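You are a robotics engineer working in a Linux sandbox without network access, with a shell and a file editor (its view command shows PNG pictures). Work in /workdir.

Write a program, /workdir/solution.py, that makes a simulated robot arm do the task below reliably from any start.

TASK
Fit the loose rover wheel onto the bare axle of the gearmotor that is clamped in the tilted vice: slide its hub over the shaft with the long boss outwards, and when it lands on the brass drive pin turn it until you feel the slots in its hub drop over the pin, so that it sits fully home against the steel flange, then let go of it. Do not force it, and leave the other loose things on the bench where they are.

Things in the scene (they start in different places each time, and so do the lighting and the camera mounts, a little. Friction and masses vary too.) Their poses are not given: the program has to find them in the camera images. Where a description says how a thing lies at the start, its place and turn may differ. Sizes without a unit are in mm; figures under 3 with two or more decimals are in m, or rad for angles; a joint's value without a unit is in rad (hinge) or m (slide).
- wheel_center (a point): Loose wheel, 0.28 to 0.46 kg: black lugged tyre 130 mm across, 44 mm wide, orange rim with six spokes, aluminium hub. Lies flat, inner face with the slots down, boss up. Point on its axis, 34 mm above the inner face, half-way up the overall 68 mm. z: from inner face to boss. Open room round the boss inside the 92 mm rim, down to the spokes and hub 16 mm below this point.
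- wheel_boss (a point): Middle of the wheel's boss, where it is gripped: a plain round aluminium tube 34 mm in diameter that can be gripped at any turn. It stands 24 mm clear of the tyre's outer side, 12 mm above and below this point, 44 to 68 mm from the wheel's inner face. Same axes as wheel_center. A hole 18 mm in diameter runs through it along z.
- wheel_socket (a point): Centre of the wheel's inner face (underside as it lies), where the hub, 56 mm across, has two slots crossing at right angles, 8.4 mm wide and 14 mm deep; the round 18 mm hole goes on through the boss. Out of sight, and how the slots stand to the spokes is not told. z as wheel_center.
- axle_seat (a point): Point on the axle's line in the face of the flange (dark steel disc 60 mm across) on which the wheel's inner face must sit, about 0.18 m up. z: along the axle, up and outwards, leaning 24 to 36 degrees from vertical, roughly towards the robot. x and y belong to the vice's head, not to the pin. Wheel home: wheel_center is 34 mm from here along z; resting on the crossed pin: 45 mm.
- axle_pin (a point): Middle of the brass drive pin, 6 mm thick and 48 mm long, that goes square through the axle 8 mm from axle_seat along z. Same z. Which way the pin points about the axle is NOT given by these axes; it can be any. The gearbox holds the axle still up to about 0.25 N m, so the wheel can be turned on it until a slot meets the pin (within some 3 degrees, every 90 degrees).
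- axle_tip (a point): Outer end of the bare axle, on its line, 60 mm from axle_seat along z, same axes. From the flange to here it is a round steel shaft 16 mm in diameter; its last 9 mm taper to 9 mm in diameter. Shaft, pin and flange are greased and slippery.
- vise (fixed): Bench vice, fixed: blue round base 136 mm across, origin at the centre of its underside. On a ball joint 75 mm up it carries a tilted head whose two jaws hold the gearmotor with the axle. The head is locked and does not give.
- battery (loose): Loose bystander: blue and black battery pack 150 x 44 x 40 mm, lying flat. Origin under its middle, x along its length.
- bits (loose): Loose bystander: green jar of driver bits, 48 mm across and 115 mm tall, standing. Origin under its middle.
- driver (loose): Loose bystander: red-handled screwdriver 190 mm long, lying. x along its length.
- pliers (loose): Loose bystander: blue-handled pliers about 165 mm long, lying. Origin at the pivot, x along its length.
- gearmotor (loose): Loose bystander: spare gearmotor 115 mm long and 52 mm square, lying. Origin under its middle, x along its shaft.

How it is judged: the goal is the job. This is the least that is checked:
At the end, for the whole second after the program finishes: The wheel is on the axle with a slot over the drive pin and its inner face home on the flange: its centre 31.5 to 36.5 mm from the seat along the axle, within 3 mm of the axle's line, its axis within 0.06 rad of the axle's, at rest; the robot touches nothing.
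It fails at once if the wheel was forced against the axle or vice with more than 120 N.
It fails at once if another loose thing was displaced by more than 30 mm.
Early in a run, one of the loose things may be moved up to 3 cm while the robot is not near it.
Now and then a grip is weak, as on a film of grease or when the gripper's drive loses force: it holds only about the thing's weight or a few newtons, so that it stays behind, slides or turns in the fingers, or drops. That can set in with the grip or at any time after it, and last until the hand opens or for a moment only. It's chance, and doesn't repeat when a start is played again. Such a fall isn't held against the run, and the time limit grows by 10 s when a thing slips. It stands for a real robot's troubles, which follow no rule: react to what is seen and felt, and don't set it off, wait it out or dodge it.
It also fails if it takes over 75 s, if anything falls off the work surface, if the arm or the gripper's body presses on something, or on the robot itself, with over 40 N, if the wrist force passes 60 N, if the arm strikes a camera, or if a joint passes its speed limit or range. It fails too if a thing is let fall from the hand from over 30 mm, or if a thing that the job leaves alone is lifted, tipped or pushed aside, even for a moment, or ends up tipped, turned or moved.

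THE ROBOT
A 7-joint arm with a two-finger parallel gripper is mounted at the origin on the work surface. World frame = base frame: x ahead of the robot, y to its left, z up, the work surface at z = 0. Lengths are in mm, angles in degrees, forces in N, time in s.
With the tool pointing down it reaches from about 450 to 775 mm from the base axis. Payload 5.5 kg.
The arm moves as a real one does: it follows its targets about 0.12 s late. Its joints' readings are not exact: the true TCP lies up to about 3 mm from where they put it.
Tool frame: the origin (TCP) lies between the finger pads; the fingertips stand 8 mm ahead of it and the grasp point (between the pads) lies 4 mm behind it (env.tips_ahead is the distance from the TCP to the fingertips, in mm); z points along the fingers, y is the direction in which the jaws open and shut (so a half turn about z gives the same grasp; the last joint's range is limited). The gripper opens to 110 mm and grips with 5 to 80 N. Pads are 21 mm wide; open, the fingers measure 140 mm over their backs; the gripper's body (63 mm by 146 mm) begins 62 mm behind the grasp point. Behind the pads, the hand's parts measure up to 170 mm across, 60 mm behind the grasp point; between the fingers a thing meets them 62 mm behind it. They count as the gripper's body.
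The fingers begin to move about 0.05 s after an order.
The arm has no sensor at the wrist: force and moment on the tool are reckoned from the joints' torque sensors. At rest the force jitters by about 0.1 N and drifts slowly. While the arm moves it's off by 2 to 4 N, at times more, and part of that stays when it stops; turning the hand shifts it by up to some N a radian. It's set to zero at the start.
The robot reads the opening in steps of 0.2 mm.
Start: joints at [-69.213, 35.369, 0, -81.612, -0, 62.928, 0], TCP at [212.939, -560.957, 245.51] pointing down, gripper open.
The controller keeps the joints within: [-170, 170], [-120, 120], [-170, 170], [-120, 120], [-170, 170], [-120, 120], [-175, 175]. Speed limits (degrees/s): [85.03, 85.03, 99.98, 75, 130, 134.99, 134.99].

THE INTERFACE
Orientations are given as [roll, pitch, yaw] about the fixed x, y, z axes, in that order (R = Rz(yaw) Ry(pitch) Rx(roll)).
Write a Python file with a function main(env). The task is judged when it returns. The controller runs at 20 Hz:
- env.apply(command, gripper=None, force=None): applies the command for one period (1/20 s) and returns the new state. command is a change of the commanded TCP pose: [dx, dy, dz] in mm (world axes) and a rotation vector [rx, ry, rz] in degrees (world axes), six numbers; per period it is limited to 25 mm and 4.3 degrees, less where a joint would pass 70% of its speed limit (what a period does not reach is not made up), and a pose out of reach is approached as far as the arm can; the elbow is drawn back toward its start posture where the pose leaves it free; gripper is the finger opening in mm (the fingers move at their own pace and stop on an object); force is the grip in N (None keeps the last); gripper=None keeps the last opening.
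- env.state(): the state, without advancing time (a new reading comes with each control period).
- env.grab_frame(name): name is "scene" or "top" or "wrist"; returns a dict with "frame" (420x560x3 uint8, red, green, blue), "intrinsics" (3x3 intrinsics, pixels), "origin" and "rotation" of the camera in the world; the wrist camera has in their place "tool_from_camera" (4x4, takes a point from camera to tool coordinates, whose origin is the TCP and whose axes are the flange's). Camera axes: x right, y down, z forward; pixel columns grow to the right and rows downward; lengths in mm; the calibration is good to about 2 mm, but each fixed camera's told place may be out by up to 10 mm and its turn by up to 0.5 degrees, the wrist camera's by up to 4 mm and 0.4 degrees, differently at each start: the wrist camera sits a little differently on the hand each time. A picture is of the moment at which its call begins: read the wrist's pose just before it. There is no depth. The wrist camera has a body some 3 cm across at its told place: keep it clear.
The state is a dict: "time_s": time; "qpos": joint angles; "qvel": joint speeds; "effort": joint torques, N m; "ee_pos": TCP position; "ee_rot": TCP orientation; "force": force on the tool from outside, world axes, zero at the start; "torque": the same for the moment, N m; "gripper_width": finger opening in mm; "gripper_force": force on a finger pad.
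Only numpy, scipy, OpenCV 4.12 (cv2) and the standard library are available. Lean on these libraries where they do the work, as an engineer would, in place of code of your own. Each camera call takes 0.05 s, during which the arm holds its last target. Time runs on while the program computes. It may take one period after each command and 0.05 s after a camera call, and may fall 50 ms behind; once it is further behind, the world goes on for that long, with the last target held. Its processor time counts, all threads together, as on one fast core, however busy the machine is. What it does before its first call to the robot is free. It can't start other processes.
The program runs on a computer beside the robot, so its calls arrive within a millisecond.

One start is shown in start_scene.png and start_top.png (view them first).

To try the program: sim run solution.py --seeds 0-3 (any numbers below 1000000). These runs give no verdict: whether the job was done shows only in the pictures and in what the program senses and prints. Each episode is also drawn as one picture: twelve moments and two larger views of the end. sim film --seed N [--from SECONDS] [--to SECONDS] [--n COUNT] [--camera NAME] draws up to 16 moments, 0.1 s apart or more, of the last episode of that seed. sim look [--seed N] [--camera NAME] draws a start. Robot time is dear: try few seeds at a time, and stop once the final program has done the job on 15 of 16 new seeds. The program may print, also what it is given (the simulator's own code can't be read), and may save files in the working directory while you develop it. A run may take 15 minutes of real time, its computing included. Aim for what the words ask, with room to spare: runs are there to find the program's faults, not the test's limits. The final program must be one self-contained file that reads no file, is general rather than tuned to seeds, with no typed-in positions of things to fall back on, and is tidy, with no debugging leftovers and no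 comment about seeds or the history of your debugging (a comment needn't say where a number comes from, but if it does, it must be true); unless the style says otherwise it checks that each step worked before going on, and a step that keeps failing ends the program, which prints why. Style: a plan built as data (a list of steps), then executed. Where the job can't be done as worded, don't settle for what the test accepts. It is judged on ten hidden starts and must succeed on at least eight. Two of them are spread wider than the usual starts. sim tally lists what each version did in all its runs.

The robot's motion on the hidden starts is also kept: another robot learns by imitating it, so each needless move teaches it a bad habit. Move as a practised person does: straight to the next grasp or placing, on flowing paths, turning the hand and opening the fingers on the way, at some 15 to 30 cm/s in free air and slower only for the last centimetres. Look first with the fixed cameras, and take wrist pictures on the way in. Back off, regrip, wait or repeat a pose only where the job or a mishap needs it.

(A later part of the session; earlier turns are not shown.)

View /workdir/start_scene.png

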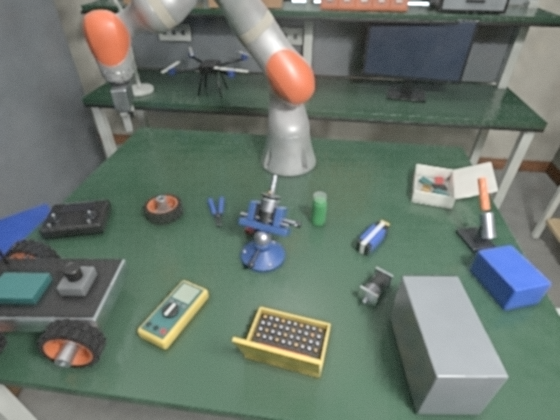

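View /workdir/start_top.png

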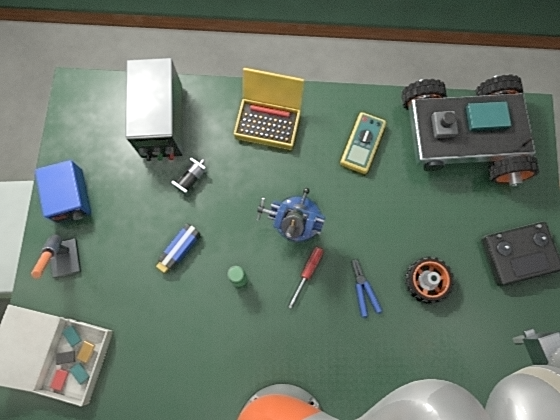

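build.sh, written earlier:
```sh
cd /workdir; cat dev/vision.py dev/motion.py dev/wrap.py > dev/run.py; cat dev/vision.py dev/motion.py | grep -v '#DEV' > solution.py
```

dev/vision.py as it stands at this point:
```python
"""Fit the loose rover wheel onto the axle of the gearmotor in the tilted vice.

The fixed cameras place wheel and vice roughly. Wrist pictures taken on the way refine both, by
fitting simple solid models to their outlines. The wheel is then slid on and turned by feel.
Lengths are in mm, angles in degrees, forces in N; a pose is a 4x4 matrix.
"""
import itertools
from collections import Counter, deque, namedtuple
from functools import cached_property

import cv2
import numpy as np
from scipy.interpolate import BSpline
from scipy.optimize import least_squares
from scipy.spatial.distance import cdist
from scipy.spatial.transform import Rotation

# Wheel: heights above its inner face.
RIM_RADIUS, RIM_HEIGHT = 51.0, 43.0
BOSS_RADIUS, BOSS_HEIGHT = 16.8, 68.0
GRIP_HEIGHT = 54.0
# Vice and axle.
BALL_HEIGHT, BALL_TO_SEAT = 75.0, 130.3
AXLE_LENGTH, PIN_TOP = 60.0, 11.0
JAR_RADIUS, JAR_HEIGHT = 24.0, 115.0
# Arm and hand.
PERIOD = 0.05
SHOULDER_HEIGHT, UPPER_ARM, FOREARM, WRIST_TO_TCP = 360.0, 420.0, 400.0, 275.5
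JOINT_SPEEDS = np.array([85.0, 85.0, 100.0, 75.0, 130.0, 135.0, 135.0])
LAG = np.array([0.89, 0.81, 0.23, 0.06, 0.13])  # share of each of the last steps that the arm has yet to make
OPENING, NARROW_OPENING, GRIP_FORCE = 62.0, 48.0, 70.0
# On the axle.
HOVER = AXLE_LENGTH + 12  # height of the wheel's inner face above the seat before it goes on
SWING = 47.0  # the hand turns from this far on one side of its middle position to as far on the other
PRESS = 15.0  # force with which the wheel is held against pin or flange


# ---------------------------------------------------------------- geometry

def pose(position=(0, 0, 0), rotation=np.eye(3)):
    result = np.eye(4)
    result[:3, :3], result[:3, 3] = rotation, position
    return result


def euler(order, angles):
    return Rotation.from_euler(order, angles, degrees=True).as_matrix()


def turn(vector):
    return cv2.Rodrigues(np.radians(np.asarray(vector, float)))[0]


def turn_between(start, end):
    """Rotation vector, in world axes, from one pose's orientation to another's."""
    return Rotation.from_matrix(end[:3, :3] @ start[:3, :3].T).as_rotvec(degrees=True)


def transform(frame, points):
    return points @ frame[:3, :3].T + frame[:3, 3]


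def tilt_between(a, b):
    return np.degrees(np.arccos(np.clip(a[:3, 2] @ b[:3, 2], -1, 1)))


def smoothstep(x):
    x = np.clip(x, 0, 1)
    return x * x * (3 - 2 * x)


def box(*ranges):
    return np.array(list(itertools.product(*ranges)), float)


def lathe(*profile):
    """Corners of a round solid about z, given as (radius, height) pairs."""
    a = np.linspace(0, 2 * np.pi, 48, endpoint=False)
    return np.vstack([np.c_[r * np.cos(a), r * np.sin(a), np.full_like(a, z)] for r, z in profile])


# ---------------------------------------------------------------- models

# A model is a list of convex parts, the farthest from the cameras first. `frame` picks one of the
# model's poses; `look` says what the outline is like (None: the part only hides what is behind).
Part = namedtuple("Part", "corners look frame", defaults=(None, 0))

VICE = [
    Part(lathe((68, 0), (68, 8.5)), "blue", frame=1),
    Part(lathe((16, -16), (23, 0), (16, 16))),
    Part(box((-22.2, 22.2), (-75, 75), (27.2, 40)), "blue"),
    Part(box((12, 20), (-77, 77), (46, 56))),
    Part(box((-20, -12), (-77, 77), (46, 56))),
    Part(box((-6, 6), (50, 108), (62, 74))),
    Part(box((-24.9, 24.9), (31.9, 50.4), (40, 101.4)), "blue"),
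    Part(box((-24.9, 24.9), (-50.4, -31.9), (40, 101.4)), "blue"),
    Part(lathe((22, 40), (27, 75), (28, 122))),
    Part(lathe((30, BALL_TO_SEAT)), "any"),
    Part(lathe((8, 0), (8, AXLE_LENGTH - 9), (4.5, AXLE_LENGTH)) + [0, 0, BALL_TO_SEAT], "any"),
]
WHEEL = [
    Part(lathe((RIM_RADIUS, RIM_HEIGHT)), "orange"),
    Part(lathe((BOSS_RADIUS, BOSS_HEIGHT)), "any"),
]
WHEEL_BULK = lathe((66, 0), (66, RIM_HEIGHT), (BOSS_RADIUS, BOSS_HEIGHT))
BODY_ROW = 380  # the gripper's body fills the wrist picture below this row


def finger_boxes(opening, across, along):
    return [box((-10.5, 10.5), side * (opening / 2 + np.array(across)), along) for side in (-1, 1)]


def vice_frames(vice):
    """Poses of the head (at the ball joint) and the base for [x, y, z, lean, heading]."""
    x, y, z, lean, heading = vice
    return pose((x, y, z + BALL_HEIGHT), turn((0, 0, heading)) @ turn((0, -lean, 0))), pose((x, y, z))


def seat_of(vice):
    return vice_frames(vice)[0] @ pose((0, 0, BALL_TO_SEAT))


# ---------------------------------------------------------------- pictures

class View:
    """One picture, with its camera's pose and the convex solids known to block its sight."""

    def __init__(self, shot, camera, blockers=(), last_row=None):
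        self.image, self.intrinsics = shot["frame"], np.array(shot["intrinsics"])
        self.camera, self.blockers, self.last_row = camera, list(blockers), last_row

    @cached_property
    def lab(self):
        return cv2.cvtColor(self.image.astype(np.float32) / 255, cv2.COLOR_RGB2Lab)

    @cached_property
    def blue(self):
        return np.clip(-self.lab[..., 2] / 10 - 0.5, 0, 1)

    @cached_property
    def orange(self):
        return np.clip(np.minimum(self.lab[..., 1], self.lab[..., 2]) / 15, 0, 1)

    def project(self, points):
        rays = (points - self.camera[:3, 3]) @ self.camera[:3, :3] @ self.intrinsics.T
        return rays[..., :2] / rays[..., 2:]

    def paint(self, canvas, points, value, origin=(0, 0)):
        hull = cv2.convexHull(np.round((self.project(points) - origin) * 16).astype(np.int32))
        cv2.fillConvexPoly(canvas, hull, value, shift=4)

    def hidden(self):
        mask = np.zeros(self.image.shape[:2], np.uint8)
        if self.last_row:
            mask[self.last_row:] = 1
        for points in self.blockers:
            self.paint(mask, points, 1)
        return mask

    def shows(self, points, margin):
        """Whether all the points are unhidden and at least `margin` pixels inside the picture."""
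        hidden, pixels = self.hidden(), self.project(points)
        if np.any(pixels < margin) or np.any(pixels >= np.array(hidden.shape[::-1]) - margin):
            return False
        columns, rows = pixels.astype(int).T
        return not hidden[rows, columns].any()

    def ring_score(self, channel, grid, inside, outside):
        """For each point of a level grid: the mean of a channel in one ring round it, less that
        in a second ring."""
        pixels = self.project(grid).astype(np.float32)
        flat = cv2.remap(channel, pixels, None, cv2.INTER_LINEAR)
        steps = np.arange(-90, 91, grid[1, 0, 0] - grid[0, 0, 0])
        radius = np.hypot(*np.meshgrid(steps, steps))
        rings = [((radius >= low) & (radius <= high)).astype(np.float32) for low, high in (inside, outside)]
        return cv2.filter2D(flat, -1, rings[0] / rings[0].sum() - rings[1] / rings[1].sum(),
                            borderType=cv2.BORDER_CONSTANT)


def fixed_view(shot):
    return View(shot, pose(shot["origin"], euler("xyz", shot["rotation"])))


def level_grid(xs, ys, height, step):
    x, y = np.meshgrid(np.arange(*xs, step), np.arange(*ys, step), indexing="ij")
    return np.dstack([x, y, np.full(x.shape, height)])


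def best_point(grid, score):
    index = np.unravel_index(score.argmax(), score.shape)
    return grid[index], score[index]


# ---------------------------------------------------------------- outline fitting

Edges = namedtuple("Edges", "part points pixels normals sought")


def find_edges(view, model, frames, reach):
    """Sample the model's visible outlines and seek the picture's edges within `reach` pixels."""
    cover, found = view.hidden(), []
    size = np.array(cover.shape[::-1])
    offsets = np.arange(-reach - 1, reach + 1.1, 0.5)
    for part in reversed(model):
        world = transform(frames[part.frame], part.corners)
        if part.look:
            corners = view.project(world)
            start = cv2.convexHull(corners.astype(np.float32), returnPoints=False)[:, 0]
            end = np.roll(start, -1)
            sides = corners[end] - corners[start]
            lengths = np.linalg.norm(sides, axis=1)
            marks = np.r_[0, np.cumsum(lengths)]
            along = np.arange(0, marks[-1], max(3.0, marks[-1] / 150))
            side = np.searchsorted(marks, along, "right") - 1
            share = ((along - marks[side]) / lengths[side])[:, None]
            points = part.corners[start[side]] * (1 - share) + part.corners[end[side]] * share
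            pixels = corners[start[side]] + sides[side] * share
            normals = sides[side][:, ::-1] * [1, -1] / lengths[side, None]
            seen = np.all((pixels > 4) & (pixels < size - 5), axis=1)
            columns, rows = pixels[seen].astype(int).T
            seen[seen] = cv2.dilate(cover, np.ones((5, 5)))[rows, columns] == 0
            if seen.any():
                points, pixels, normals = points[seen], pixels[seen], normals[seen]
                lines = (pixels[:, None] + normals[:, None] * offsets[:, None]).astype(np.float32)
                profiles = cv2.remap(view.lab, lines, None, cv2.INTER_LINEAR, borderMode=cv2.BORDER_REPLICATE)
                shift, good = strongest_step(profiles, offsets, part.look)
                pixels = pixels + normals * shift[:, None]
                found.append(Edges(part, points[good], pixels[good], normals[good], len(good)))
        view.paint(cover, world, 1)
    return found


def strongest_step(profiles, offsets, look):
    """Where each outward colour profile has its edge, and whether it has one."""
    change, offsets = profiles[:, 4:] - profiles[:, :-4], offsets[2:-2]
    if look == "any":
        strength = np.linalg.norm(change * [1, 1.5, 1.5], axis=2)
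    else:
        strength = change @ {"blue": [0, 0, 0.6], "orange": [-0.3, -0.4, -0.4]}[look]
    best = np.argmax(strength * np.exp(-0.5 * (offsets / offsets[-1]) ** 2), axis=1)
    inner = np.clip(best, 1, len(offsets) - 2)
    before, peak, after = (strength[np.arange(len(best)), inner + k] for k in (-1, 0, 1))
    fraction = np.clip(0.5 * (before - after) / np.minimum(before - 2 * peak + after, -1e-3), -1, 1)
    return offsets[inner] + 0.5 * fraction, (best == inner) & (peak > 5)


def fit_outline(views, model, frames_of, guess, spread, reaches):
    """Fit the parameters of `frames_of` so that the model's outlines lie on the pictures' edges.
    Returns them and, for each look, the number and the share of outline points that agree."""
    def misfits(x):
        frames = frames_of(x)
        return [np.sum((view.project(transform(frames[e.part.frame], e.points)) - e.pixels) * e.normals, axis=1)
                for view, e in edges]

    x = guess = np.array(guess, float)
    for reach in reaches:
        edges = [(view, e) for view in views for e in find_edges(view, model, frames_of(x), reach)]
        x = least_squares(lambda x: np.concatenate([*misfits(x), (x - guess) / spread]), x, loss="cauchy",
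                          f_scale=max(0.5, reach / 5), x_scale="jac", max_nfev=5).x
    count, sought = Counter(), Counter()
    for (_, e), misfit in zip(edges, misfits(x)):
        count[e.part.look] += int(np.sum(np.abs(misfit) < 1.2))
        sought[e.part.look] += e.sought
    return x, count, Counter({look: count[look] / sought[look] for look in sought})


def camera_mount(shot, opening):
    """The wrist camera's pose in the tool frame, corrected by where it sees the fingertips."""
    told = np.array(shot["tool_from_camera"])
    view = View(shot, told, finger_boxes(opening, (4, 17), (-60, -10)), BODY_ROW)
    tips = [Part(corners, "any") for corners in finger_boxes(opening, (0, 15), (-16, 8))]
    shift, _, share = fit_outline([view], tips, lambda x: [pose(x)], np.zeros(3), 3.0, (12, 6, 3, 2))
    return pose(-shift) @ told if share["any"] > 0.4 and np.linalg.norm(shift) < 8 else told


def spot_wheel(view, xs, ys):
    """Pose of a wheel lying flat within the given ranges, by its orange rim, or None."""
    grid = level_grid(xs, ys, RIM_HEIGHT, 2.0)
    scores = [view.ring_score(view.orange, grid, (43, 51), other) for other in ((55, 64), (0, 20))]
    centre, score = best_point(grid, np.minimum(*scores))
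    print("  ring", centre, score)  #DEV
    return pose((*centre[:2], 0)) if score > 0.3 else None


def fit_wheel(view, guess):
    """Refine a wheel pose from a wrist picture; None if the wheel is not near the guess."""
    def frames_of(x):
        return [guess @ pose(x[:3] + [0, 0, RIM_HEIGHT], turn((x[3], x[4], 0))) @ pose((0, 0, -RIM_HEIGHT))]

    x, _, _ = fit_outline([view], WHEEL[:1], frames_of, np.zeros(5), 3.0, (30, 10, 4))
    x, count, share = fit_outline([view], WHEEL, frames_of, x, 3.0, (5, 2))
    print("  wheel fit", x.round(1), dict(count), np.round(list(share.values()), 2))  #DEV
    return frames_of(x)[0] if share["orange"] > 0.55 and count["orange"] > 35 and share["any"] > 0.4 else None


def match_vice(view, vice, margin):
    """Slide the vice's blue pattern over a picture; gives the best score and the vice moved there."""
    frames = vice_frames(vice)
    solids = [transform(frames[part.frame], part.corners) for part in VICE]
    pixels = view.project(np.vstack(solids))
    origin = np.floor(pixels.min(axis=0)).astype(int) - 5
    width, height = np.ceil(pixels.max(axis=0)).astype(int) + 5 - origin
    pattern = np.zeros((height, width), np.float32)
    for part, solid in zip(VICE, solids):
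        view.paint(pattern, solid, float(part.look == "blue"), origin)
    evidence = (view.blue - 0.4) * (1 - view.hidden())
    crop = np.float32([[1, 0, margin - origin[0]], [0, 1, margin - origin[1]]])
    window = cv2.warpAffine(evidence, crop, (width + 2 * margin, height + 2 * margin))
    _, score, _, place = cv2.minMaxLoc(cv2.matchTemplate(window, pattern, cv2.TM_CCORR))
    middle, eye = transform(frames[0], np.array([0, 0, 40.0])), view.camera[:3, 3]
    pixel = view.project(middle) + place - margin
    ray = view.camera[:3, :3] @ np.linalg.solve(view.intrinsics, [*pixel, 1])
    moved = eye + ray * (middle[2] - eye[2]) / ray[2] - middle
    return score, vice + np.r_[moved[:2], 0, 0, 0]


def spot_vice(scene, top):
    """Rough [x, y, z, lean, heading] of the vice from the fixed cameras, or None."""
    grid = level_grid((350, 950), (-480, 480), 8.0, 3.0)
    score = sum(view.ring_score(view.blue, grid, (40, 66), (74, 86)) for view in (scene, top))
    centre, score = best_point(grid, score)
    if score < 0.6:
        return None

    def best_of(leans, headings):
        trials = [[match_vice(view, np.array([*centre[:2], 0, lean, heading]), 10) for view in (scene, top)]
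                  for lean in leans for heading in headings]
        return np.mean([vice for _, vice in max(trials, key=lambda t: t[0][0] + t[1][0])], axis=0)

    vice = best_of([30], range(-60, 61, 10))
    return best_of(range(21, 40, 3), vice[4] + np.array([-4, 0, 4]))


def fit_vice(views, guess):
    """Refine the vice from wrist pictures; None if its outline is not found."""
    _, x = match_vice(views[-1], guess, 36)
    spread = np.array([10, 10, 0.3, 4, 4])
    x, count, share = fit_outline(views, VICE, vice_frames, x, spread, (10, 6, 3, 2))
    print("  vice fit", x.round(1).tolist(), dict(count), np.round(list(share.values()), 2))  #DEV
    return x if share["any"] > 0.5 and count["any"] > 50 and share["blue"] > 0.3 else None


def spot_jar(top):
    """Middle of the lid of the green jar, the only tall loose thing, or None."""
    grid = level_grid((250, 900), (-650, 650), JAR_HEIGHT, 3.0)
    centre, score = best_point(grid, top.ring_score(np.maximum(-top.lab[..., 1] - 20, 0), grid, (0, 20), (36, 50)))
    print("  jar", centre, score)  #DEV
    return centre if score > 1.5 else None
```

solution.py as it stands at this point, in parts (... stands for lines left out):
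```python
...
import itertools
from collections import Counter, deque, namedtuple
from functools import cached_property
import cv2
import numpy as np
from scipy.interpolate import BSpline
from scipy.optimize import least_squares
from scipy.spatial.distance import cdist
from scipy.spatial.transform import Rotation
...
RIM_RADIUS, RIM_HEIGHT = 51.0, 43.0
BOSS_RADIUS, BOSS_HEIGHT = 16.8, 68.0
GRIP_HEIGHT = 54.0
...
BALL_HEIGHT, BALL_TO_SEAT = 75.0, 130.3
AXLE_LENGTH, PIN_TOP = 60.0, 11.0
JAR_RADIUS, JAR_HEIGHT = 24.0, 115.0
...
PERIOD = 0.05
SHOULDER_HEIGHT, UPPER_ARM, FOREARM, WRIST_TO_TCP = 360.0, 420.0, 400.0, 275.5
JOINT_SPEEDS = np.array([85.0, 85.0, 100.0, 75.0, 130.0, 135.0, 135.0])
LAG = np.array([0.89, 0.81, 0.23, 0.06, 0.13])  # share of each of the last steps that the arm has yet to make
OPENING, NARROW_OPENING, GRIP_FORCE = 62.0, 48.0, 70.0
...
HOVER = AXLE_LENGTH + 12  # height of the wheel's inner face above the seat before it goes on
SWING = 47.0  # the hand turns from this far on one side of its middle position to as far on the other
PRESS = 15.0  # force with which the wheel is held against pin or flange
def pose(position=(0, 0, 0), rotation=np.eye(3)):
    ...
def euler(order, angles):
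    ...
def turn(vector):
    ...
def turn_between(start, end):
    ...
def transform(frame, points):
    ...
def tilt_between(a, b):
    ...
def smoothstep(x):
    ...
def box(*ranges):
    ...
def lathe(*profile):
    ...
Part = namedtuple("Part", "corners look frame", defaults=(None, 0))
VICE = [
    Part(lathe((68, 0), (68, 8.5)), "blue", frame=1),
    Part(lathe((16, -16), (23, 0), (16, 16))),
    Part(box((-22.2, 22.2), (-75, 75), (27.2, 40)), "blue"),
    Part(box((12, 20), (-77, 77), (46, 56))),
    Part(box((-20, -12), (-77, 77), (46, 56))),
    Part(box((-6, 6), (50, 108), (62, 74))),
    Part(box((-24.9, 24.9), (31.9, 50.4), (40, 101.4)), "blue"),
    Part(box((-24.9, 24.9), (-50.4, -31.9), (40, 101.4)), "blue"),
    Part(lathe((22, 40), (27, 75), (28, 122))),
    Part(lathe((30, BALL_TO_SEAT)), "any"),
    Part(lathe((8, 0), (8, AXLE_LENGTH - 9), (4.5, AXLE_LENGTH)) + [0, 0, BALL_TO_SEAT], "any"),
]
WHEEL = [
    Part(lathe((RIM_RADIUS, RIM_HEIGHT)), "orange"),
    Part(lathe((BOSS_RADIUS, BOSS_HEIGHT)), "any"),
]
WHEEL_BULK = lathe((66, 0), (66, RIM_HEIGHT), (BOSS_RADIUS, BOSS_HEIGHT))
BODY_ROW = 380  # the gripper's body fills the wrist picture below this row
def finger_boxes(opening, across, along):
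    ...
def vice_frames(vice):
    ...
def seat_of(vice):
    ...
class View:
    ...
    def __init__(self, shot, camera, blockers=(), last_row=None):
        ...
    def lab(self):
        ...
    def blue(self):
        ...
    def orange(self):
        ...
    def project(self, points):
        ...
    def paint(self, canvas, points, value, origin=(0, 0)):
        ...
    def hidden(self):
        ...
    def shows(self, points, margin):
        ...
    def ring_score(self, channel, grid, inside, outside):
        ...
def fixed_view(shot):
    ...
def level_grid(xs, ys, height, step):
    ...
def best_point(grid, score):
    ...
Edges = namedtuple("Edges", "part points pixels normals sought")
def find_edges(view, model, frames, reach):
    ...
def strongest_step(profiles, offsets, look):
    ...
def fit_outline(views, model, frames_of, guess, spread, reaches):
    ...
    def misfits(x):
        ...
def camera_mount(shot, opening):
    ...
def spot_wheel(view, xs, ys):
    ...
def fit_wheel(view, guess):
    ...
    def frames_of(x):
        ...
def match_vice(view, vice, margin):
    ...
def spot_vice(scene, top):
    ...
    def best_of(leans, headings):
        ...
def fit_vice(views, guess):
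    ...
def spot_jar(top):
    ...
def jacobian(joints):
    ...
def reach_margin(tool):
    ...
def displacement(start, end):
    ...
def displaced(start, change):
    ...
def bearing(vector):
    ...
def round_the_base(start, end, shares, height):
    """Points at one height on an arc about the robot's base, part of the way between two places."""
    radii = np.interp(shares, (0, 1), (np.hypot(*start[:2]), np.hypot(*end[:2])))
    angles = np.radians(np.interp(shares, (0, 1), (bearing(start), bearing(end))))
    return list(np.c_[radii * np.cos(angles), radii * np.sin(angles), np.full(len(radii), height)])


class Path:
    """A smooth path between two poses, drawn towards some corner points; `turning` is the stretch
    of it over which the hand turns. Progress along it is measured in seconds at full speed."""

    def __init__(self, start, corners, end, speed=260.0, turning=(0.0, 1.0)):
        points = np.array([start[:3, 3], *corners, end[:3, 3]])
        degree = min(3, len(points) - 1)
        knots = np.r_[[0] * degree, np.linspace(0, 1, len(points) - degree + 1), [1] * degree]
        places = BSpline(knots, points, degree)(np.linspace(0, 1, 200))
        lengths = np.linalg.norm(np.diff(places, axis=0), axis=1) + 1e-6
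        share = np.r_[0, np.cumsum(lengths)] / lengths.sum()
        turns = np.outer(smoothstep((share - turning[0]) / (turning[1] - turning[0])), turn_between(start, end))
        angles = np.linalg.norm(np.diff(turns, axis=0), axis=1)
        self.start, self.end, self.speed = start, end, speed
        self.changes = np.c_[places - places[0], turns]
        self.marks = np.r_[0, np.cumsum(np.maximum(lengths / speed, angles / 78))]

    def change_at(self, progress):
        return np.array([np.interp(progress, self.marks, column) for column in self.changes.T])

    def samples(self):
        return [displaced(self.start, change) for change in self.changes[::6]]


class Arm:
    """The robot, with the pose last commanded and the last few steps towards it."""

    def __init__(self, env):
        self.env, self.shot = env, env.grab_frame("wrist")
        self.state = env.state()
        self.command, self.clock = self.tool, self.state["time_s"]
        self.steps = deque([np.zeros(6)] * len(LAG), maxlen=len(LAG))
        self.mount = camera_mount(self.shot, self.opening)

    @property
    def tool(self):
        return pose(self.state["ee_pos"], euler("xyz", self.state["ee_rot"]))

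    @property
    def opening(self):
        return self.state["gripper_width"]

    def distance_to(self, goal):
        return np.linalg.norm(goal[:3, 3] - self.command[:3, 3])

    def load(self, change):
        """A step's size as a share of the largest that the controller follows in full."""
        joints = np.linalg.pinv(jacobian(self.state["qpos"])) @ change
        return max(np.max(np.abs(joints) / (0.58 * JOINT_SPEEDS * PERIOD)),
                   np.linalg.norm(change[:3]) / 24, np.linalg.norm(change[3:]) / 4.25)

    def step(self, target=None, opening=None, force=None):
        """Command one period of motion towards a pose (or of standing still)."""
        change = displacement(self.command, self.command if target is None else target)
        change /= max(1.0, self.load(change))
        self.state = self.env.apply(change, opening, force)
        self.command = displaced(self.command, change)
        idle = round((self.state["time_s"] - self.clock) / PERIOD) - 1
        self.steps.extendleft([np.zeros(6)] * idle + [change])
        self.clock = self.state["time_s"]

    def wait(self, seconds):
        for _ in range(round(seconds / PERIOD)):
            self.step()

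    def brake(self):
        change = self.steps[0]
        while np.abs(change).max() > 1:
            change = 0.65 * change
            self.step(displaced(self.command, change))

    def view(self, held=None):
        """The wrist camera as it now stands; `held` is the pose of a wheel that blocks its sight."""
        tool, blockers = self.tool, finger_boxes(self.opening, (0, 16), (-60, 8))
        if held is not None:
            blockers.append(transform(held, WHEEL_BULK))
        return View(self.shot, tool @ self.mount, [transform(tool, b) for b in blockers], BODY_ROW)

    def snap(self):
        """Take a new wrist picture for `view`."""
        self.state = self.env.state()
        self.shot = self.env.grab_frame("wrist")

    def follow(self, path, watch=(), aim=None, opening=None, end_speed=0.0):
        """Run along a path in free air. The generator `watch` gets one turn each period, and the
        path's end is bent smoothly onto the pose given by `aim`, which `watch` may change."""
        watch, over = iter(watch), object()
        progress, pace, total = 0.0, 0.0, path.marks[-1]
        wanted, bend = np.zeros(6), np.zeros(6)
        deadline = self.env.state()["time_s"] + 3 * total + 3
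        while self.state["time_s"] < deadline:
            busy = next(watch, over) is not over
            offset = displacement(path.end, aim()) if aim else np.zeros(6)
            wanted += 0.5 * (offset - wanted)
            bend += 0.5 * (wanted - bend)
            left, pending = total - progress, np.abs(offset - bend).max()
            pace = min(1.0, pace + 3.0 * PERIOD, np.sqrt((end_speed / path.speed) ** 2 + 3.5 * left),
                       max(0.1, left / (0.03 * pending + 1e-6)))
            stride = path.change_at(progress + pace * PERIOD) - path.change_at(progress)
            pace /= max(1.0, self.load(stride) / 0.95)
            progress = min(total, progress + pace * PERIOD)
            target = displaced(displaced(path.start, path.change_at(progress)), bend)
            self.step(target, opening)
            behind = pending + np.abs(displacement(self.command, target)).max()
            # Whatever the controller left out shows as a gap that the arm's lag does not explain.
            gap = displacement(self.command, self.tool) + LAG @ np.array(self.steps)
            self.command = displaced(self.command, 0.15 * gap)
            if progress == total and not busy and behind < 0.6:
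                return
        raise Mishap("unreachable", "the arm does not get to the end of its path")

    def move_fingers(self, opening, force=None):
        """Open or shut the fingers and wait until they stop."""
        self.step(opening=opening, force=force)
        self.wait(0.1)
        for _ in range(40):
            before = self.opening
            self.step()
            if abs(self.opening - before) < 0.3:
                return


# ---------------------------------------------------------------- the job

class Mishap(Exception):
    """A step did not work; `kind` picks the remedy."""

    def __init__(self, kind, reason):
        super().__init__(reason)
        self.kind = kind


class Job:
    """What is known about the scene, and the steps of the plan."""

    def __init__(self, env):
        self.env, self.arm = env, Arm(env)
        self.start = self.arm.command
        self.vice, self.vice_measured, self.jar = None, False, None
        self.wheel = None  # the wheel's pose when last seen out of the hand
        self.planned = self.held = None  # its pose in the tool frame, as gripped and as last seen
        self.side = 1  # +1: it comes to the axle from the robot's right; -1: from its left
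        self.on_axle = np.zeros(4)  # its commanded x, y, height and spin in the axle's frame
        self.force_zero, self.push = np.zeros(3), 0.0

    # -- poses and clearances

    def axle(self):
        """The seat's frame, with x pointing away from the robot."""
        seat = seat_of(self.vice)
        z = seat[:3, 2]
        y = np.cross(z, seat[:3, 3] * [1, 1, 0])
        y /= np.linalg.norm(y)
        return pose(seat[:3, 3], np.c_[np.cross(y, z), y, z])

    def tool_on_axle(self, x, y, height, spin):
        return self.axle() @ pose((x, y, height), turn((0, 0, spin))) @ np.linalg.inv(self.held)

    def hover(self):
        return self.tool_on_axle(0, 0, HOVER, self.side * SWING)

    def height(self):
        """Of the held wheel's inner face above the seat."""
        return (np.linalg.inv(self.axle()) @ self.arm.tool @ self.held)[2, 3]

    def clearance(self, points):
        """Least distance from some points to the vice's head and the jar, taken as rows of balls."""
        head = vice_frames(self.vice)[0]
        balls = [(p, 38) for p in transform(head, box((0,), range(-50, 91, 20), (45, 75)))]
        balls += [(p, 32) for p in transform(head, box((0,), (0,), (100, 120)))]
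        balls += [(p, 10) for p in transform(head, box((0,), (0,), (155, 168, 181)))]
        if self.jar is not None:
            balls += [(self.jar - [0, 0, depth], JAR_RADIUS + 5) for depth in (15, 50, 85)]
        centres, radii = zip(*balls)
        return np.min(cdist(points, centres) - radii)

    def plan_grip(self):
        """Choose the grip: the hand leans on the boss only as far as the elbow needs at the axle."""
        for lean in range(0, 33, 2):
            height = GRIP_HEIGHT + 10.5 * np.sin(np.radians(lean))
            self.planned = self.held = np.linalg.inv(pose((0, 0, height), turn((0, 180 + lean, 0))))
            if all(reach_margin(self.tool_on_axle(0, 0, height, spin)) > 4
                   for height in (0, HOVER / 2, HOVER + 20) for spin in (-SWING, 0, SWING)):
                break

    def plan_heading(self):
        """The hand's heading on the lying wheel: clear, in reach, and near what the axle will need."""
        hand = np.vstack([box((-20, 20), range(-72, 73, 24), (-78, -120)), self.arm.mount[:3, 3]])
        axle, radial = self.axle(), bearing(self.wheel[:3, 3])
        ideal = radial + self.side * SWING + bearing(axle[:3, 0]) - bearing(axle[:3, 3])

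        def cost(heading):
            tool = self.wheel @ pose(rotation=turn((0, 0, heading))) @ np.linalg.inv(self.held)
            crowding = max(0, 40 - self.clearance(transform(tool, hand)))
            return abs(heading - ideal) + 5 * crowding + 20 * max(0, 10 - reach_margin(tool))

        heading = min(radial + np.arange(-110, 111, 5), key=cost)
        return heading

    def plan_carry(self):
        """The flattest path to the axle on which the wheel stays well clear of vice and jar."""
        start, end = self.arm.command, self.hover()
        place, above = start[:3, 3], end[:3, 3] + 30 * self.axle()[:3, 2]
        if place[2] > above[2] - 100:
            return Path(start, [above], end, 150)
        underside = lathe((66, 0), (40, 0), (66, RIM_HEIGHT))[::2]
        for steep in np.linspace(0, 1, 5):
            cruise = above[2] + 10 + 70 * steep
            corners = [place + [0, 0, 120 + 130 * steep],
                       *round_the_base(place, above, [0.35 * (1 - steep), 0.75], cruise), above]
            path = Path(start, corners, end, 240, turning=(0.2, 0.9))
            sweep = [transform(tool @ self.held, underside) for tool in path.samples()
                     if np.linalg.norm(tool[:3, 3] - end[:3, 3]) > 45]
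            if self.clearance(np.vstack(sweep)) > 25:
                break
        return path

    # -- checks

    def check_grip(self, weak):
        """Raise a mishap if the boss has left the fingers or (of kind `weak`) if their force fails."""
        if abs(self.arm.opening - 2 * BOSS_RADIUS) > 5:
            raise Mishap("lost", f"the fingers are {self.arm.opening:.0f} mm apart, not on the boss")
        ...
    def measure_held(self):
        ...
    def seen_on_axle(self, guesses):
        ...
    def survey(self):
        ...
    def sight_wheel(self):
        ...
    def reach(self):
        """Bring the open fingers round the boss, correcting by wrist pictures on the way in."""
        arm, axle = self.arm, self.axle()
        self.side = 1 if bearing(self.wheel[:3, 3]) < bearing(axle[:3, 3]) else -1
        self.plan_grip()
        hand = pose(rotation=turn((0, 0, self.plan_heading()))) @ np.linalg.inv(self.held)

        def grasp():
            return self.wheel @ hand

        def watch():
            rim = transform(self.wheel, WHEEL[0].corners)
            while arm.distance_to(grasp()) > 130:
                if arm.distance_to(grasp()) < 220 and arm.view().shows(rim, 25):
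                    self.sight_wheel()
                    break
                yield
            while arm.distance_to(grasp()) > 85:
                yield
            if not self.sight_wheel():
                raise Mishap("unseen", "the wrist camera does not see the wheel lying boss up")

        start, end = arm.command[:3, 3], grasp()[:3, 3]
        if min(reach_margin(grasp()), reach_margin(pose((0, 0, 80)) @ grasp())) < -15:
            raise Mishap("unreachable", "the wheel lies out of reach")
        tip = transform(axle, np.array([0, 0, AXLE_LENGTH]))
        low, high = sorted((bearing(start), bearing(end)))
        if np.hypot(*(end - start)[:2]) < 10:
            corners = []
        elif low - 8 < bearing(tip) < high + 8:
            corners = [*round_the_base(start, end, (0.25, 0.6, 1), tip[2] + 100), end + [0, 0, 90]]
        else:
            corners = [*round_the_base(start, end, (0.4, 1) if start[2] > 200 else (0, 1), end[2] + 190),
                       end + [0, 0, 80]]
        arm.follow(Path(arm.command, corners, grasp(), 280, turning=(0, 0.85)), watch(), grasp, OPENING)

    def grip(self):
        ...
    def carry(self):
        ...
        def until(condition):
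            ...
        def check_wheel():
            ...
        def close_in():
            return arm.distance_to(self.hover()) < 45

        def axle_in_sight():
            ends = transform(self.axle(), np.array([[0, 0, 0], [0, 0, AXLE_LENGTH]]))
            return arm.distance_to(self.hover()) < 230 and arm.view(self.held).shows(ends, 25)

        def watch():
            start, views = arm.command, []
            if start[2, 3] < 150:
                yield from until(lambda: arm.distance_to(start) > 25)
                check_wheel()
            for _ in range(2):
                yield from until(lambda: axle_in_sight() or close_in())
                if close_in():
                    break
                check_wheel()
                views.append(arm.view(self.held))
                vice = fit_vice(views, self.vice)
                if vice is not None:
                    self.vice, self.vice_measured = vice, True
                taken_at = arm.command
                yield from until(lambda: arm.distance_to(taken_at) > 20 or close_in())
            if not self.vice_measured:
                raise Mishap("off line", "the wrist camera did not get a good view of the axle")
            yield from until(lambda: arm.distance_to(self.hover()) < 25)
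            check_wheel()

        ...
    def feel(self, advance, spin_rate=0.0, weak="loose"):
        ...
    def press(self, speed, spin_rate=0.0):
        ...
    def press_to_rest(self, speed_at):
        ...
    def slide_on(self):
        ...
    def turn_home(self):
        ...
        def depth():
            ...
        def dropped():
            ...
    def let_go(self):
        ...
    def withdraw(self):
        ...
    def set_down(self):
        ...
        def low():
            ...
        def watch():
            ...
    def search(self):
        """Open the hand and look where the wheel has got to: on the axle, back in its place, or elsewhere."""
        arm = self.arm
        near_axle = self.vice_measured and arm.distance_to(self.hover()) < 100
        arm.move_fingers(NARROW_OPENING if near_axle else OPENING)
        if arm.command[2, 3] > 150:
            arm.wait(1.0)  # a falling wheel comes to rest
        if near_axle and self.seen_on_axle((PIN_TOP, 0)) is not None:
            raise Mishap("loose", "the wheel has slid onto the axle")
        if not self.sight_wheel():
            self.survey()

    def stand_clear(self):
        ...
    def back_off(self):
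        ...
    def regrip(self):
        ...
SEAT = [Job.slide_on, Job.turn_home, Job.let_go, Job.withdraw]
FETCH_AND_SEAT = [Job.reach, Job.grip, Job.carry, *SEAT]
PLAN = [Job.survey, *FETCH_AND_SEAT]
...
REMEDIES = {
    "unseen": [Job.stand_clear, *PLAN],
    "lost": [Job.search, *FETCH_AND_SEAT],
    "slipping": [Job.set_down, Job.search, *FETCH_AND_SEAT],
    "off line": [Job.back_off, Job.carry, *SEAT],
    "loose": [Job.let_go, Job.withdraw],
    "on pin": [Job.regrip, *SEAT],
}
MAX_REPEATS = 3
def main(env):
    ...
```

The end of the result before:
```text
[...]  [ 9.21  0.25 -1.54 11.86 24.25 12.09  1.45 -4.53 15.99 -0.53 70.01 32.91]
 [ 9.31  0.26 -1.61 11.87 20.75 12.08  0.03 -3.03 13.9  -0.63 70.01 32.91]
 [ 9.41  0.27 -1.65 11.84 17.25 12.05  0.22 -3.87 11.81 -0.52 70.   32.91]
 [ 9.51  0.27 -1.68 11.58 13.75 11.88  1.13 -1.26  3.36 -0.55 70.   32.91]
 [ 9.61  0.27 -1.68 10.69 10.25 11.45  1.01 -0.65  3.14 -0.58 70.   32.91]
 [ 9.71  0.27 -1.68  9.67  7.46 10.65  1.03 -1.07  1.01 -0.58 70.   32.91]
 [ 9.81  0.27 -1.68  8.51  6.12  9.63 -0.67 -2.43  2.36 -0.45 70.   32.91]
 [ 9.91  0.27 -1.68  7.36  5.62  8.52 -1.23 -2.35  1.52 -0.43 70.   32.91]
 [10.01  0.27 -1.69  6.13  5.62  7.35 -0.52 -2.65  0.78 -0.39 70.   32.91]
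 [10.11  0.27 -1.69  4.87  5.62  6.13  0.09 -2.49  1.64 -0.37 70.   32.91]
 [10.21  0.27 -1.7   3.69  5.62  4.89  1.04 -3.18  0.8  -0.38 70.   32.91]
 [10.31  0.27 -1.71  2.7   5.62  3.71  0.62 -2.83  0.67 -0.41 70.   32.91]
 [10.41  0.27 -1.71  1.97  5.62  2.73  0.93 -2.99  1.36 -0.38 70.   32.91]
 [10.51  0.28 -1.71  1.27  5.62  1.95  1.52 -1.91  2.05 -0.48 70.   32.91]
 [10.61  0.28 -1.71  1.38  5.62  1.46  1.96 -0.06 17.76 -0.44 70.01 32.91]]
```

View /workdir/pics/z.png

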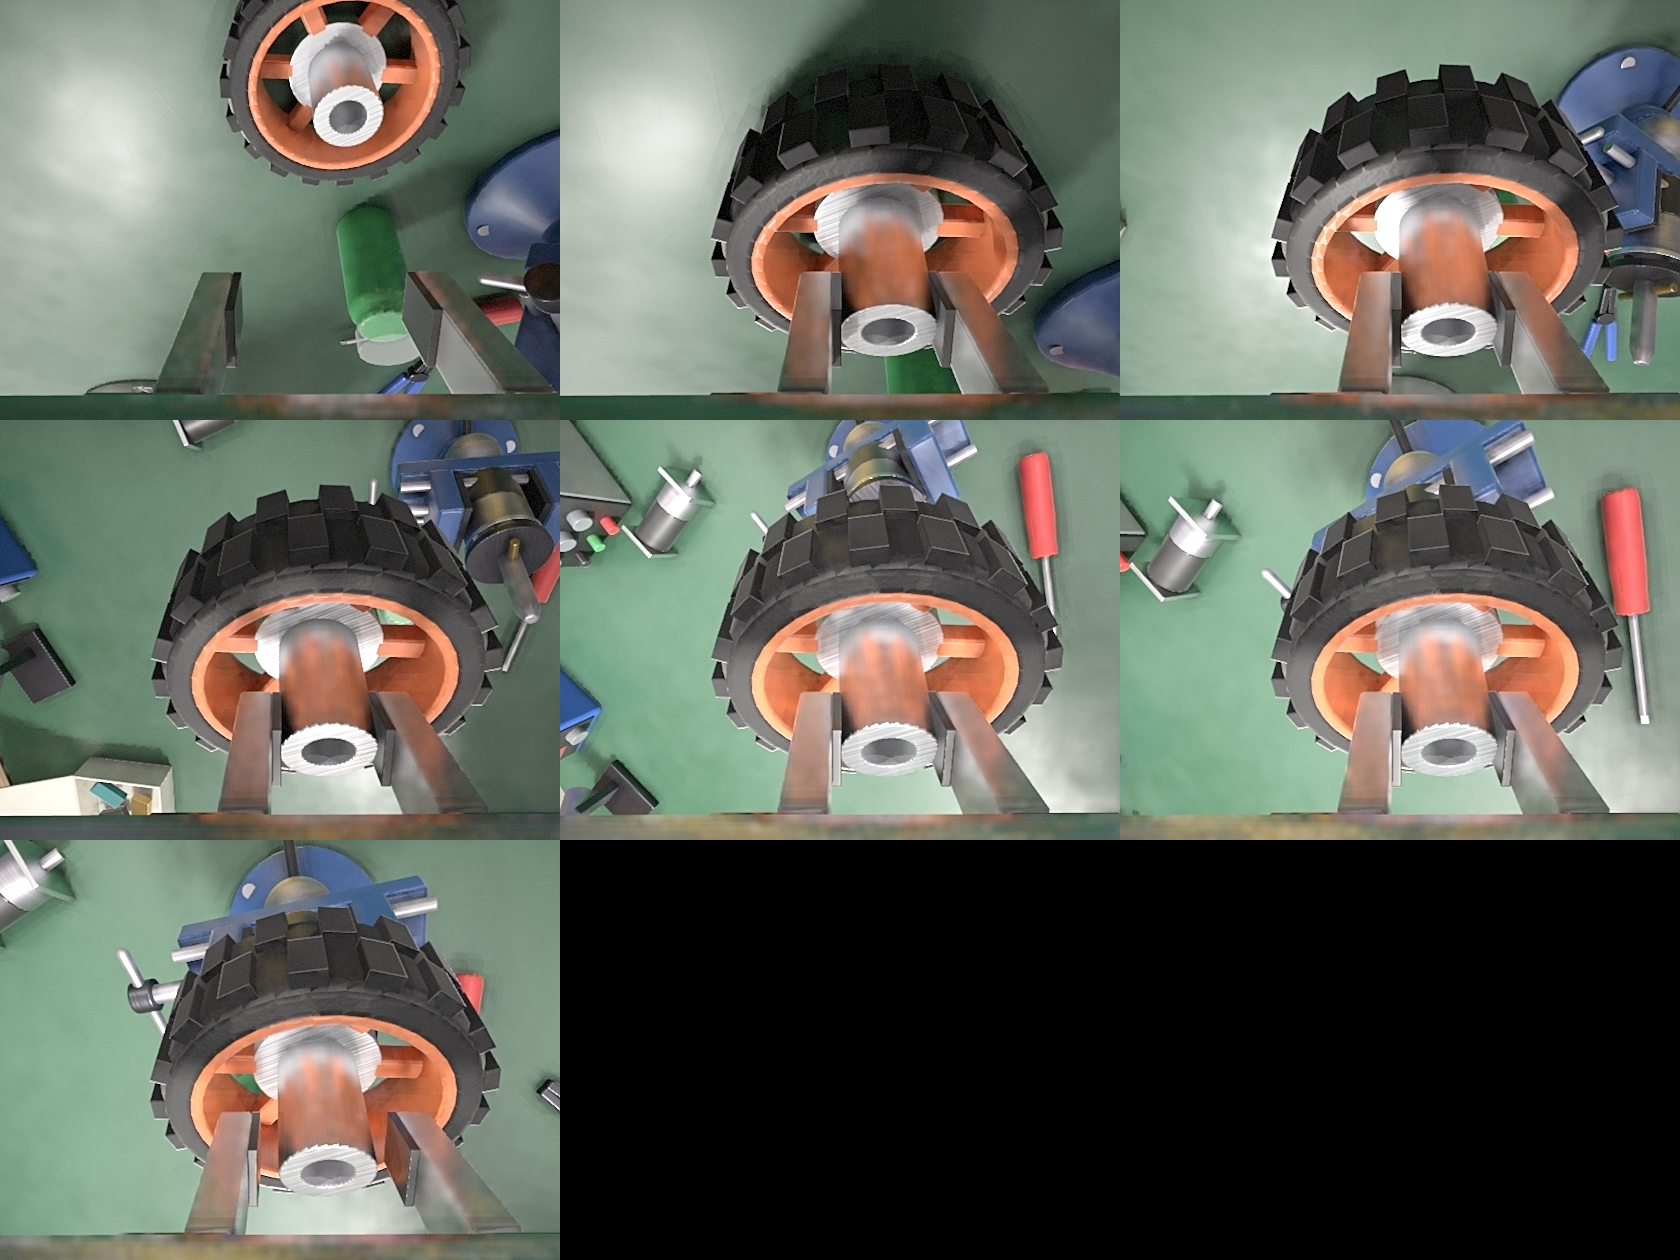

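```bash
cd /workdir; python3 - <<'E'
s=open('dev/vision.py').read()
s=s.replace('"blue": [0, 0, 0.6]','"blue": [0, 0, 0.9]').replace('share["blue"] > 0.3','share["blue"] > 0.2')
open('dev/vision.py','w').write(s)
s=open('dev/motion.py').read()
i=s.index("        underside = ");j=s.index("    # -- checks")
s=s[:i]+'''        underside = lathe((66, 0), (40, 0), (66, RIM_HEIGHT))[::2]
        paths, gaps = [], []
        for steep in np.linspace(0, 1, 5):
            cruise = above[2] + 10 + 60 * steep
            corners = [place + [0, 0, 120 + 130 * steep],
                       *round_the_base(place, above, [0.35 * (1 - steep), 0.75], cruise), above]
            paths.append(Path(start, corners, end, 240, turning=(0.2, 0.9)))
            gaps.append(self.clearance(np.vstack([
                transform(tool @ self.held, underside) for tool in paths[-1].samples()
                if np.linalg.norm(tool[:3, 3] - end[:3, 3]) > 45])))
            if gaps[-1] > 25:
                break
        print("  gaps", np.round(gaps))  #DEV
        return next(path for path, gap in zip(paths, gaps) if gap > min(25, max(gaps) - 2))

'''+s[j:]
i=s.index("        def watch():\n            rim = ");j=s.index("            if not self.sight_wheel():\n                raise")
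s=s[:i]+'''        def in_sight(within, margin):
            rim = transform(self.wheel, WHEEL[0].corners)
            return arm.distance_to(grasp()) < within and arm.view().shows(rim, margin)

        def watch():
            while arm.distance_to(grasp()) > 115:
                if in_sight(220, 25):
                    self.sight_wheel()
                    break
                yield
            while arm.distance_to(grasp()) > 65 and not in_sight(85, 10):
                yield
'''+s[j:]
s=s.replace('''        if min(reach_margin(grasp()), reach_margin(pose((0, 0, 80)) @ grasp())) < -15:''','''        run_in = 42 * ([0, 0, 1] - grasp()[:3, 2])
        if min(reach_margin(grasp()), reach_margin(pose(run_in) @ grasp())) < -15:''')
s=s.replace("end + [0, 0, 90]]","end + run_in]").replace('''end[2] + 190),
                       end + [0, 0, 80]]''','''end[2] + 190),
                       end + run_in]''')
s=s.replace("arm.distance_to(self.hover()) < 230 and","arm.distance_to(self.hover()) < 210 and")
s=s.replace('''            for _ in range(2):
                yield from until(lambda: axle_in''','''            while len(views) < (2 if self.vice_measured else 4):
                yield from until(lambda: axle_in''').replace("fit_vice(views, self.vice)","fit_vice(views[-2:], self.vice)")
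open('dev/motion.py','w').write(s)
E
sh dev/build.sh; sim run dev/run.py --seeds 8-15 | grep -v "wheel fit\|ring\|jar\|drawn"
```

```text
seed 8: ran (16.51 s, 0.16 s of it while the program computed)
  peaks (forces smoothed over 0.04 s; joint_speed as a share of its limit): {'wrist_N': 24.07, 'joint_speed': 0.51}
  printed:
    survey 0.13
      survey [629.5  75.2   0.   36.   14. ] [518. 434.]
    reach 0.31
      lean 22
      heading -10 -11 1
    grip 5.51
    carry 5.76
      gaps [21. 28.]
      held 6.0083 [ 1.5 -0.4  0.6] 0.1
      held 8.3583 [ 1.5 -0.4  0.3] 0.3
      vice fit [623.7, 76.2, 1.1, 34.0, 12.7] {'any': 145, 'blue': 44} [0.85 0.57]
      held 8.5083 [ 1.5 -0.4  0.4] 0.2
      vice fit [623.7, 76.1, 1.4, 34.0, 12.7] {'any': 237, 'blue': 113} [0.86 0.63]
      held 8.8083 [ 1.5 -0.4  0.3] 0.2
    slide_on 9.31
      held 13.8083 [ 1.4 -0.3  0.1] 0.1
    turn_home 13.86
    let_go 14.21
      on axle [-2.2  2.  -2.2  0. ]
    withdraw 14.56
    The wheel is home on the axle.
    /workdir/data/r_623_76.pkl
    qmax [ 69.2  72.9  15.5 113.6  35.2  96.7  45.2]
seed 9: ran (26.99 s, 0.14 s of it while the program computed)
  peaks (forces smoothed over 0.04 s; joint_speed as a share of its limit): {'wrist_N': 13.76, 'joint_speed': 0.53}
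  printed:
    survey 0.12
      survey [627.7  48.2   0.   30.   14. ] [572. 208.]
    reach 0.29
      lean 6
      heading 90 -30 160
    grip 4.74
    carry 4.99
      gaps [-29. -23. -20. -18. -20.]
      held 5.2417 [ 2.  -0.2  0.4] 1.0
      held 7.1917 [ 2.1 -0.2  0.4] 1.4
      vice fit [630.5, 42.6, 1.8, 32.6, 11.7] {'any': 80, 'blue': 91} [0.71 0.64]
      held 7.3917 [ 2.1 -0.2  0.4] 1.4
      vice fit [630.8, 42.6, 1.8, 32.9, 11.8] {'any': 165, 'blue': 180} [0.87 0.65]
      held 7.7917 [ 2.1 -0.2  0.5] 1.4
    slide_on 8.29
      held 9.8917 [ 2.1 -0.2  0.3] 1.7
    slide_on: the wheel stops 56 mm short of the flange
    back_off 9.94
    carry 11.59
      held 12.0917 [ 2.1 -0.2  0.5] 1.4
      vice fit [631.2, 42.3, 1.8, 32.9, 12.1] {'any': 94, 'blue': 88} [0.8  0.56]
      held 12.2917 [ 2.1 -0.2  0.5] 1.5
      vice fit [631.0, 42.2, 2.6, 32.9, 12.1] {'any': 220, 'blue': 191} [0.87 0.64]
      held 12.8917 [ 2.1 -0.2  0.5] 1.4
    slide_on 13.44
      held 15.1417 [ 2.1 -0.3  0.5] 1.8
    slide_on: the wheel stops 54 mm short of the flange
    back_off 15.19
    carry 16.89
      held 17.3917 [ 2.1 -0.2  0.5] 1.4
      vice fit [630.9, 42.4, 2.6, 32.9, 12.1] {'any': 95, 'blue': 87} [0.82 0.56]
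      held 17.5917 [ 2.1 -0.2  0.5] 1.5
      vice fit [631.0, 42.3, 2.6, 32.9, 12.1] {'any': 222, 'blue': 190} [0.88 0.65]
      held 18.1917 [ 2.1 -0.2  0.5] 1.4
    slide_on 18.74
      held 20.4417 [ 2.1 -0.2  0.3] 1.7
    slide_on: the wheel stops 55 mm short of the flange
    back_off 20.49
    carry 22.19
      held 22.6917 [ 2.1 -0.2  0.5] 1.4
      vice fit [630.9, 42.4, 2.6, 32.9, 12.1] {'any': 100, 'blue': 87} [0.85 0.55]
      held 22.8917 [ 2.1 -0.2  0.5] 1.4
      vice fit [631.0, 42.2, 2.6, 32.9, 12.1] {'any': 230, 'blue': 189} [0.91 0.64]
      held 23.4917 [ 2.1 -0.2  0.5] 1.4
    slide_on 24.04
      held 25.6417 [ 2.1 -0.2  0.3] 1.7
    slide_on: the wheel stops 55 mm short of the flange
    Giving up: the wheel stops 55 mm short of the flange
    /workdir/data/r_631_42.pkl
    qmax [ 69.2  54.8  24.8 119.9  33.7  75.4  65.7]
seed 10: ran (14.7 s, 0.15 s of it while the program computed)
  peaks (forces smoothed over 0.04 s; joint_speed as a share of its limit): {'wrist_N': 24.49, 'joint_speed': 0.35}
  printed:
    survey 0.12
      survey [697.7  -9.2   0.   27.  -14. ] [500. 244.]
    reach 0.3
      lean 0
      heading -9 -17 11
    grip 4.8
    carry 5.05
      gaps [25.]
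      held 5.3 [ 0.7 -0.2  0.5] 0.2
      held 6.55 [ 0.7 -0.2  0.4] 0.2
      vice fit [704.4, -12.1, 2.3, 30.8, -15.5] {'any': 99, 'blue': 89} [0.91 0.64]
      held 6.7 [ 0.7 -0.2  0.4] 0.2
      vice fit [704.2, -12.5, 2.2, 30.8, -15.8] {'any': 204, 'blue': 193} [0.88 0.64]
      held 7.1 [ 0.7 -0.2  0.5] 0.3
    slide_on 7.6
      held 10.45 [ 0.7 -0.3  0.5] 0.4
    turn_home 10.5
    let_go 12.4
      on axle [-3.8  1.  -0.8  2.2]
    withdraw 12.75
    The wheel is home on the axle.
    /workdir/data/r_704_-12.pkl
    qmax [ 69.2  47.6  18.  108.6  24.4  71.2  71. ]
seed 11: ran (13.07 s, 0.07 s of it while the program computed)
  peaks (forces smoothed over 0.04 s; joint_speed as a share of its limit): {'wrist_N': 22.95, 'joint_speed': 0.39}
  printed:
    survey 0.12
      survey [ 582.3 -111.7    0.    24.   -20. ] [ 420. -290.]
    reach 0.22
      lean 0
      heading 15 14 1
    grip 2.42
    carry 2.67
      gaps [41.]
      held 2.9167 [ 2.  -0.1  1.1] 0.9
      held 4.0667 [ 2.  -0.1  1.1] 0.7
      vice fit [599.7, -107.4, 4.3, 27.4, -22.7] {'any': 52, 'blue': 68} [0.6  0.52]
      held 4.2167 [ 2.  -0.1  1.2] 0.7
      vice fit [599.7, -107.3, 4.4, 27.3, -22.4] {'any': 126, 'blue': 153} [0.61 0.54]
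      held 4.7667 [ 2.  -0.1  1.1] 0.7
    slide_on 5.27
      held 8.3167 [ 2.  -0.1  1. ] 0.7
    turn_home 8.37
    let_go 10.77
      on axle [-6.3 -1.3 -2.4  2.7]
    withdraw 11.12
    The wheel is home on the axle.
    /workdir/data/r_599_-107.pkl
    qmax [ 69.2  45.1  20.4 118.3  24.9  62.9  52.8]
seed 12: ran (15.43 s, 0.18 s of it while the program computed)
  peaks (forces smoothed over 0.04 s; joint_speed as a share of its limit): {'wrist_N': 19.01, 'joint_speed': 0.36}
  printed:
    survey 0.15
      survey [699.7  84.2   0.   27.  -14. ] [390. 270.]
    reach 0.33
      lean 0
      heading -5 -7 2
    grip 4.88
    carry 5.13
      gaps [54.]
      held 5.3833 [ 0.4 -0.3  0.2] 0.5
      held 6.8333 [ 0.3 -0.4  0.2] 1.6
      vice fit [699.4, 81.7, 3.3, 29.3, -14.6] {'any': 99, 'blue': 98} [0.95 0.72]
      held 6.9833 [ 0.3 -0.4  0.2] 1.6
      vice fit [698.7, 82.0, 2.8, 29.0, -14.6] {'any': 185, 'blue': 183} [0.92 0.75]
      held 7.3333 [ 0.3 -0.4  0.2] 1.8
    slide_on 7.83
      held 10.6833 [ 0.4 -0.4  0.2] 2.4
    turn_home 10.73
    let_go 13.13
      on axle [-3.6  0.4 -1.4  2. ]
    withdraw 13.48
    The wheel is home on the axle.
    /workdir/data/r_698_81.pkl
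    qmax [ 69.2  41.1  22.7 110.7  30.5  69.2  76.8]
seed 13: ran (14.31 s, 0.11 s of it while the program computed)
  peaks (forces smoothed over 0.04 s; joint_speed as a share of its limit): {'wrist_N': 15.32, 'joint_speed': 0.4}
  printed:
    survey 0.11
      survey [618.9  89.4   0.   24.  -10. ] [ 510. -340.]
    reach 0.21
      lean 0
      heading 16 17 1
    grip 2.56
    carry 2.81
      gaps [33.]
    carry: the grip has lost its force
    set_down 3.26
    search 3.26
    reach 3.71
      lean 0
      heading 13 14 1
    grip 4.11
    carry 4.36
      gaps [33.]
      held 4.6083 [ 0.5 -0.   0.4] 0.8
      held 6.7083 [ 0.4 -0.1  0.5] 1.1
      vice fit [622.1, 86.3, 1.8, 26.3, -10.2] {'any': 112, 'blue': 90} [0.88 0.57]
      held 6.8583 [ 0.4 -0.1  0.5] 0.9
      vice fit [622.0, 86.2, 1.9, 26.2, -10.3] {'any': 243, 'blue': 206} [0.91 0.64]
      held 7.3083 [ 0.3 -0.1  0.4] 1.1
    slide_on 7.81
      held 10.6083 [ 0.4 -0.1  0.4] 1.4
    turn_home 10.66
    let_go 12.01
      on axle [-4.3 -1.3 -0.   1.8]
    withdraw 12.36
    The wheel is home on the axle.
    /workdir/data/r_621_86.pkl
    qmax [ 69.2  53.6  16.1 113.4  25.6  62.9  50.7]
seed 14: ran (16.23 s, 0.13 s of it while the program computed)
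  peaks (forces smoothed over 0.04 s; joint_speed as a share of its limit): {'wrist_N': 11.0, 'joint_speed': 0.39}
  printed:
    survey 0.13
      survey [593.9 -68.1   0.   33.   16. ] [450. 238.]
    reach 0.23
      lean 14
      heading -12 -28 16
    grip 4.68
    carry 4.93
      gaps [15. 24. 31.]
      held 5.1833 [ 1.2 -0.3  0.9] 0.5
      held 7.1333 [ 1.2 -0.3  1.4] 0.2
      vice fit [597.9, -76.2, 0.0, 32.2, 15.9] {'any': 93, 'blue': 65} [0.85 0.75]
      held 7.2833 [ 1.2 -0.3  1.7] 0.5
      vice fit [597.9, -76.0, 0.0, 32.2, 16.1] {'any': 202, 'blue': 115} [0.84 0.71]
      held 7.5833 [ 1.4 -0.3  2.2] 2.1
    slide_on 8.08
      held 13.8833 [ 4.3 -0.3 -2.5] 2.1
    slide_on: the fingers slide on the boss
    let_go 13.93
      on axle [-1.6  1.   0.3  0.1]
    withdraw 14.28
    The wheel is home on the axle.
    /workdir/data/r_597_-76.pkl
    qmax [ 69.2  50.8  18.9 114.7  45.   80.4  36.4]
seed 15: ran (16.17 s, 0.07 s of it while the program computed)
  peaks (forces smoothed over 0.04 s; joint_speed as a share of its limit): {'wrist_N': 13.36, 'joint_speed': 0.5}
  printed:
    survey 0.12
      survey [651.1 142.2   0.   33.  -20. ] [512. 470.]
    reach 0.22
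      lean 0
      heading 8 5 2
    grip 5.62
    carry 5.87
      gaps [46.]
      held 6.1167 [ 0.4 -0.3 -0.2] 0.7
      held 7.5167 [ 0.2 -0.3 -0.4] 1.8
      vice fit [651.7, 137.6, 0.0, 30.6, -21.3] {'any': 69, 'blue': 38} [0.51 0.36]
      held 7.6667 [ 0.3 -0.3 -0.5] 2.0
      vice fit [652.1, 139.6, 0.0, 30.7, -21.3] {'any': 124, 'blue': 81} [0.55 0.41]
      held 8.1167 [ 0.2 -0.3 -0.5] 2.0
    slide_on 8.62
      held 11.3167 [ 0.2 -0.3 -0.6] 2.5
    turn_home 11.37
    let_go 13.87
      on axle [-2.7  0.8 -0.1  1.4]
    withdraw 14.22
    The wheel is home on the axle.
    /workdir/data/r_652_139.pkl
    qmax [ 69.2  64.5  21.  107.6  38.4  75.1  80.7]
8 run
```

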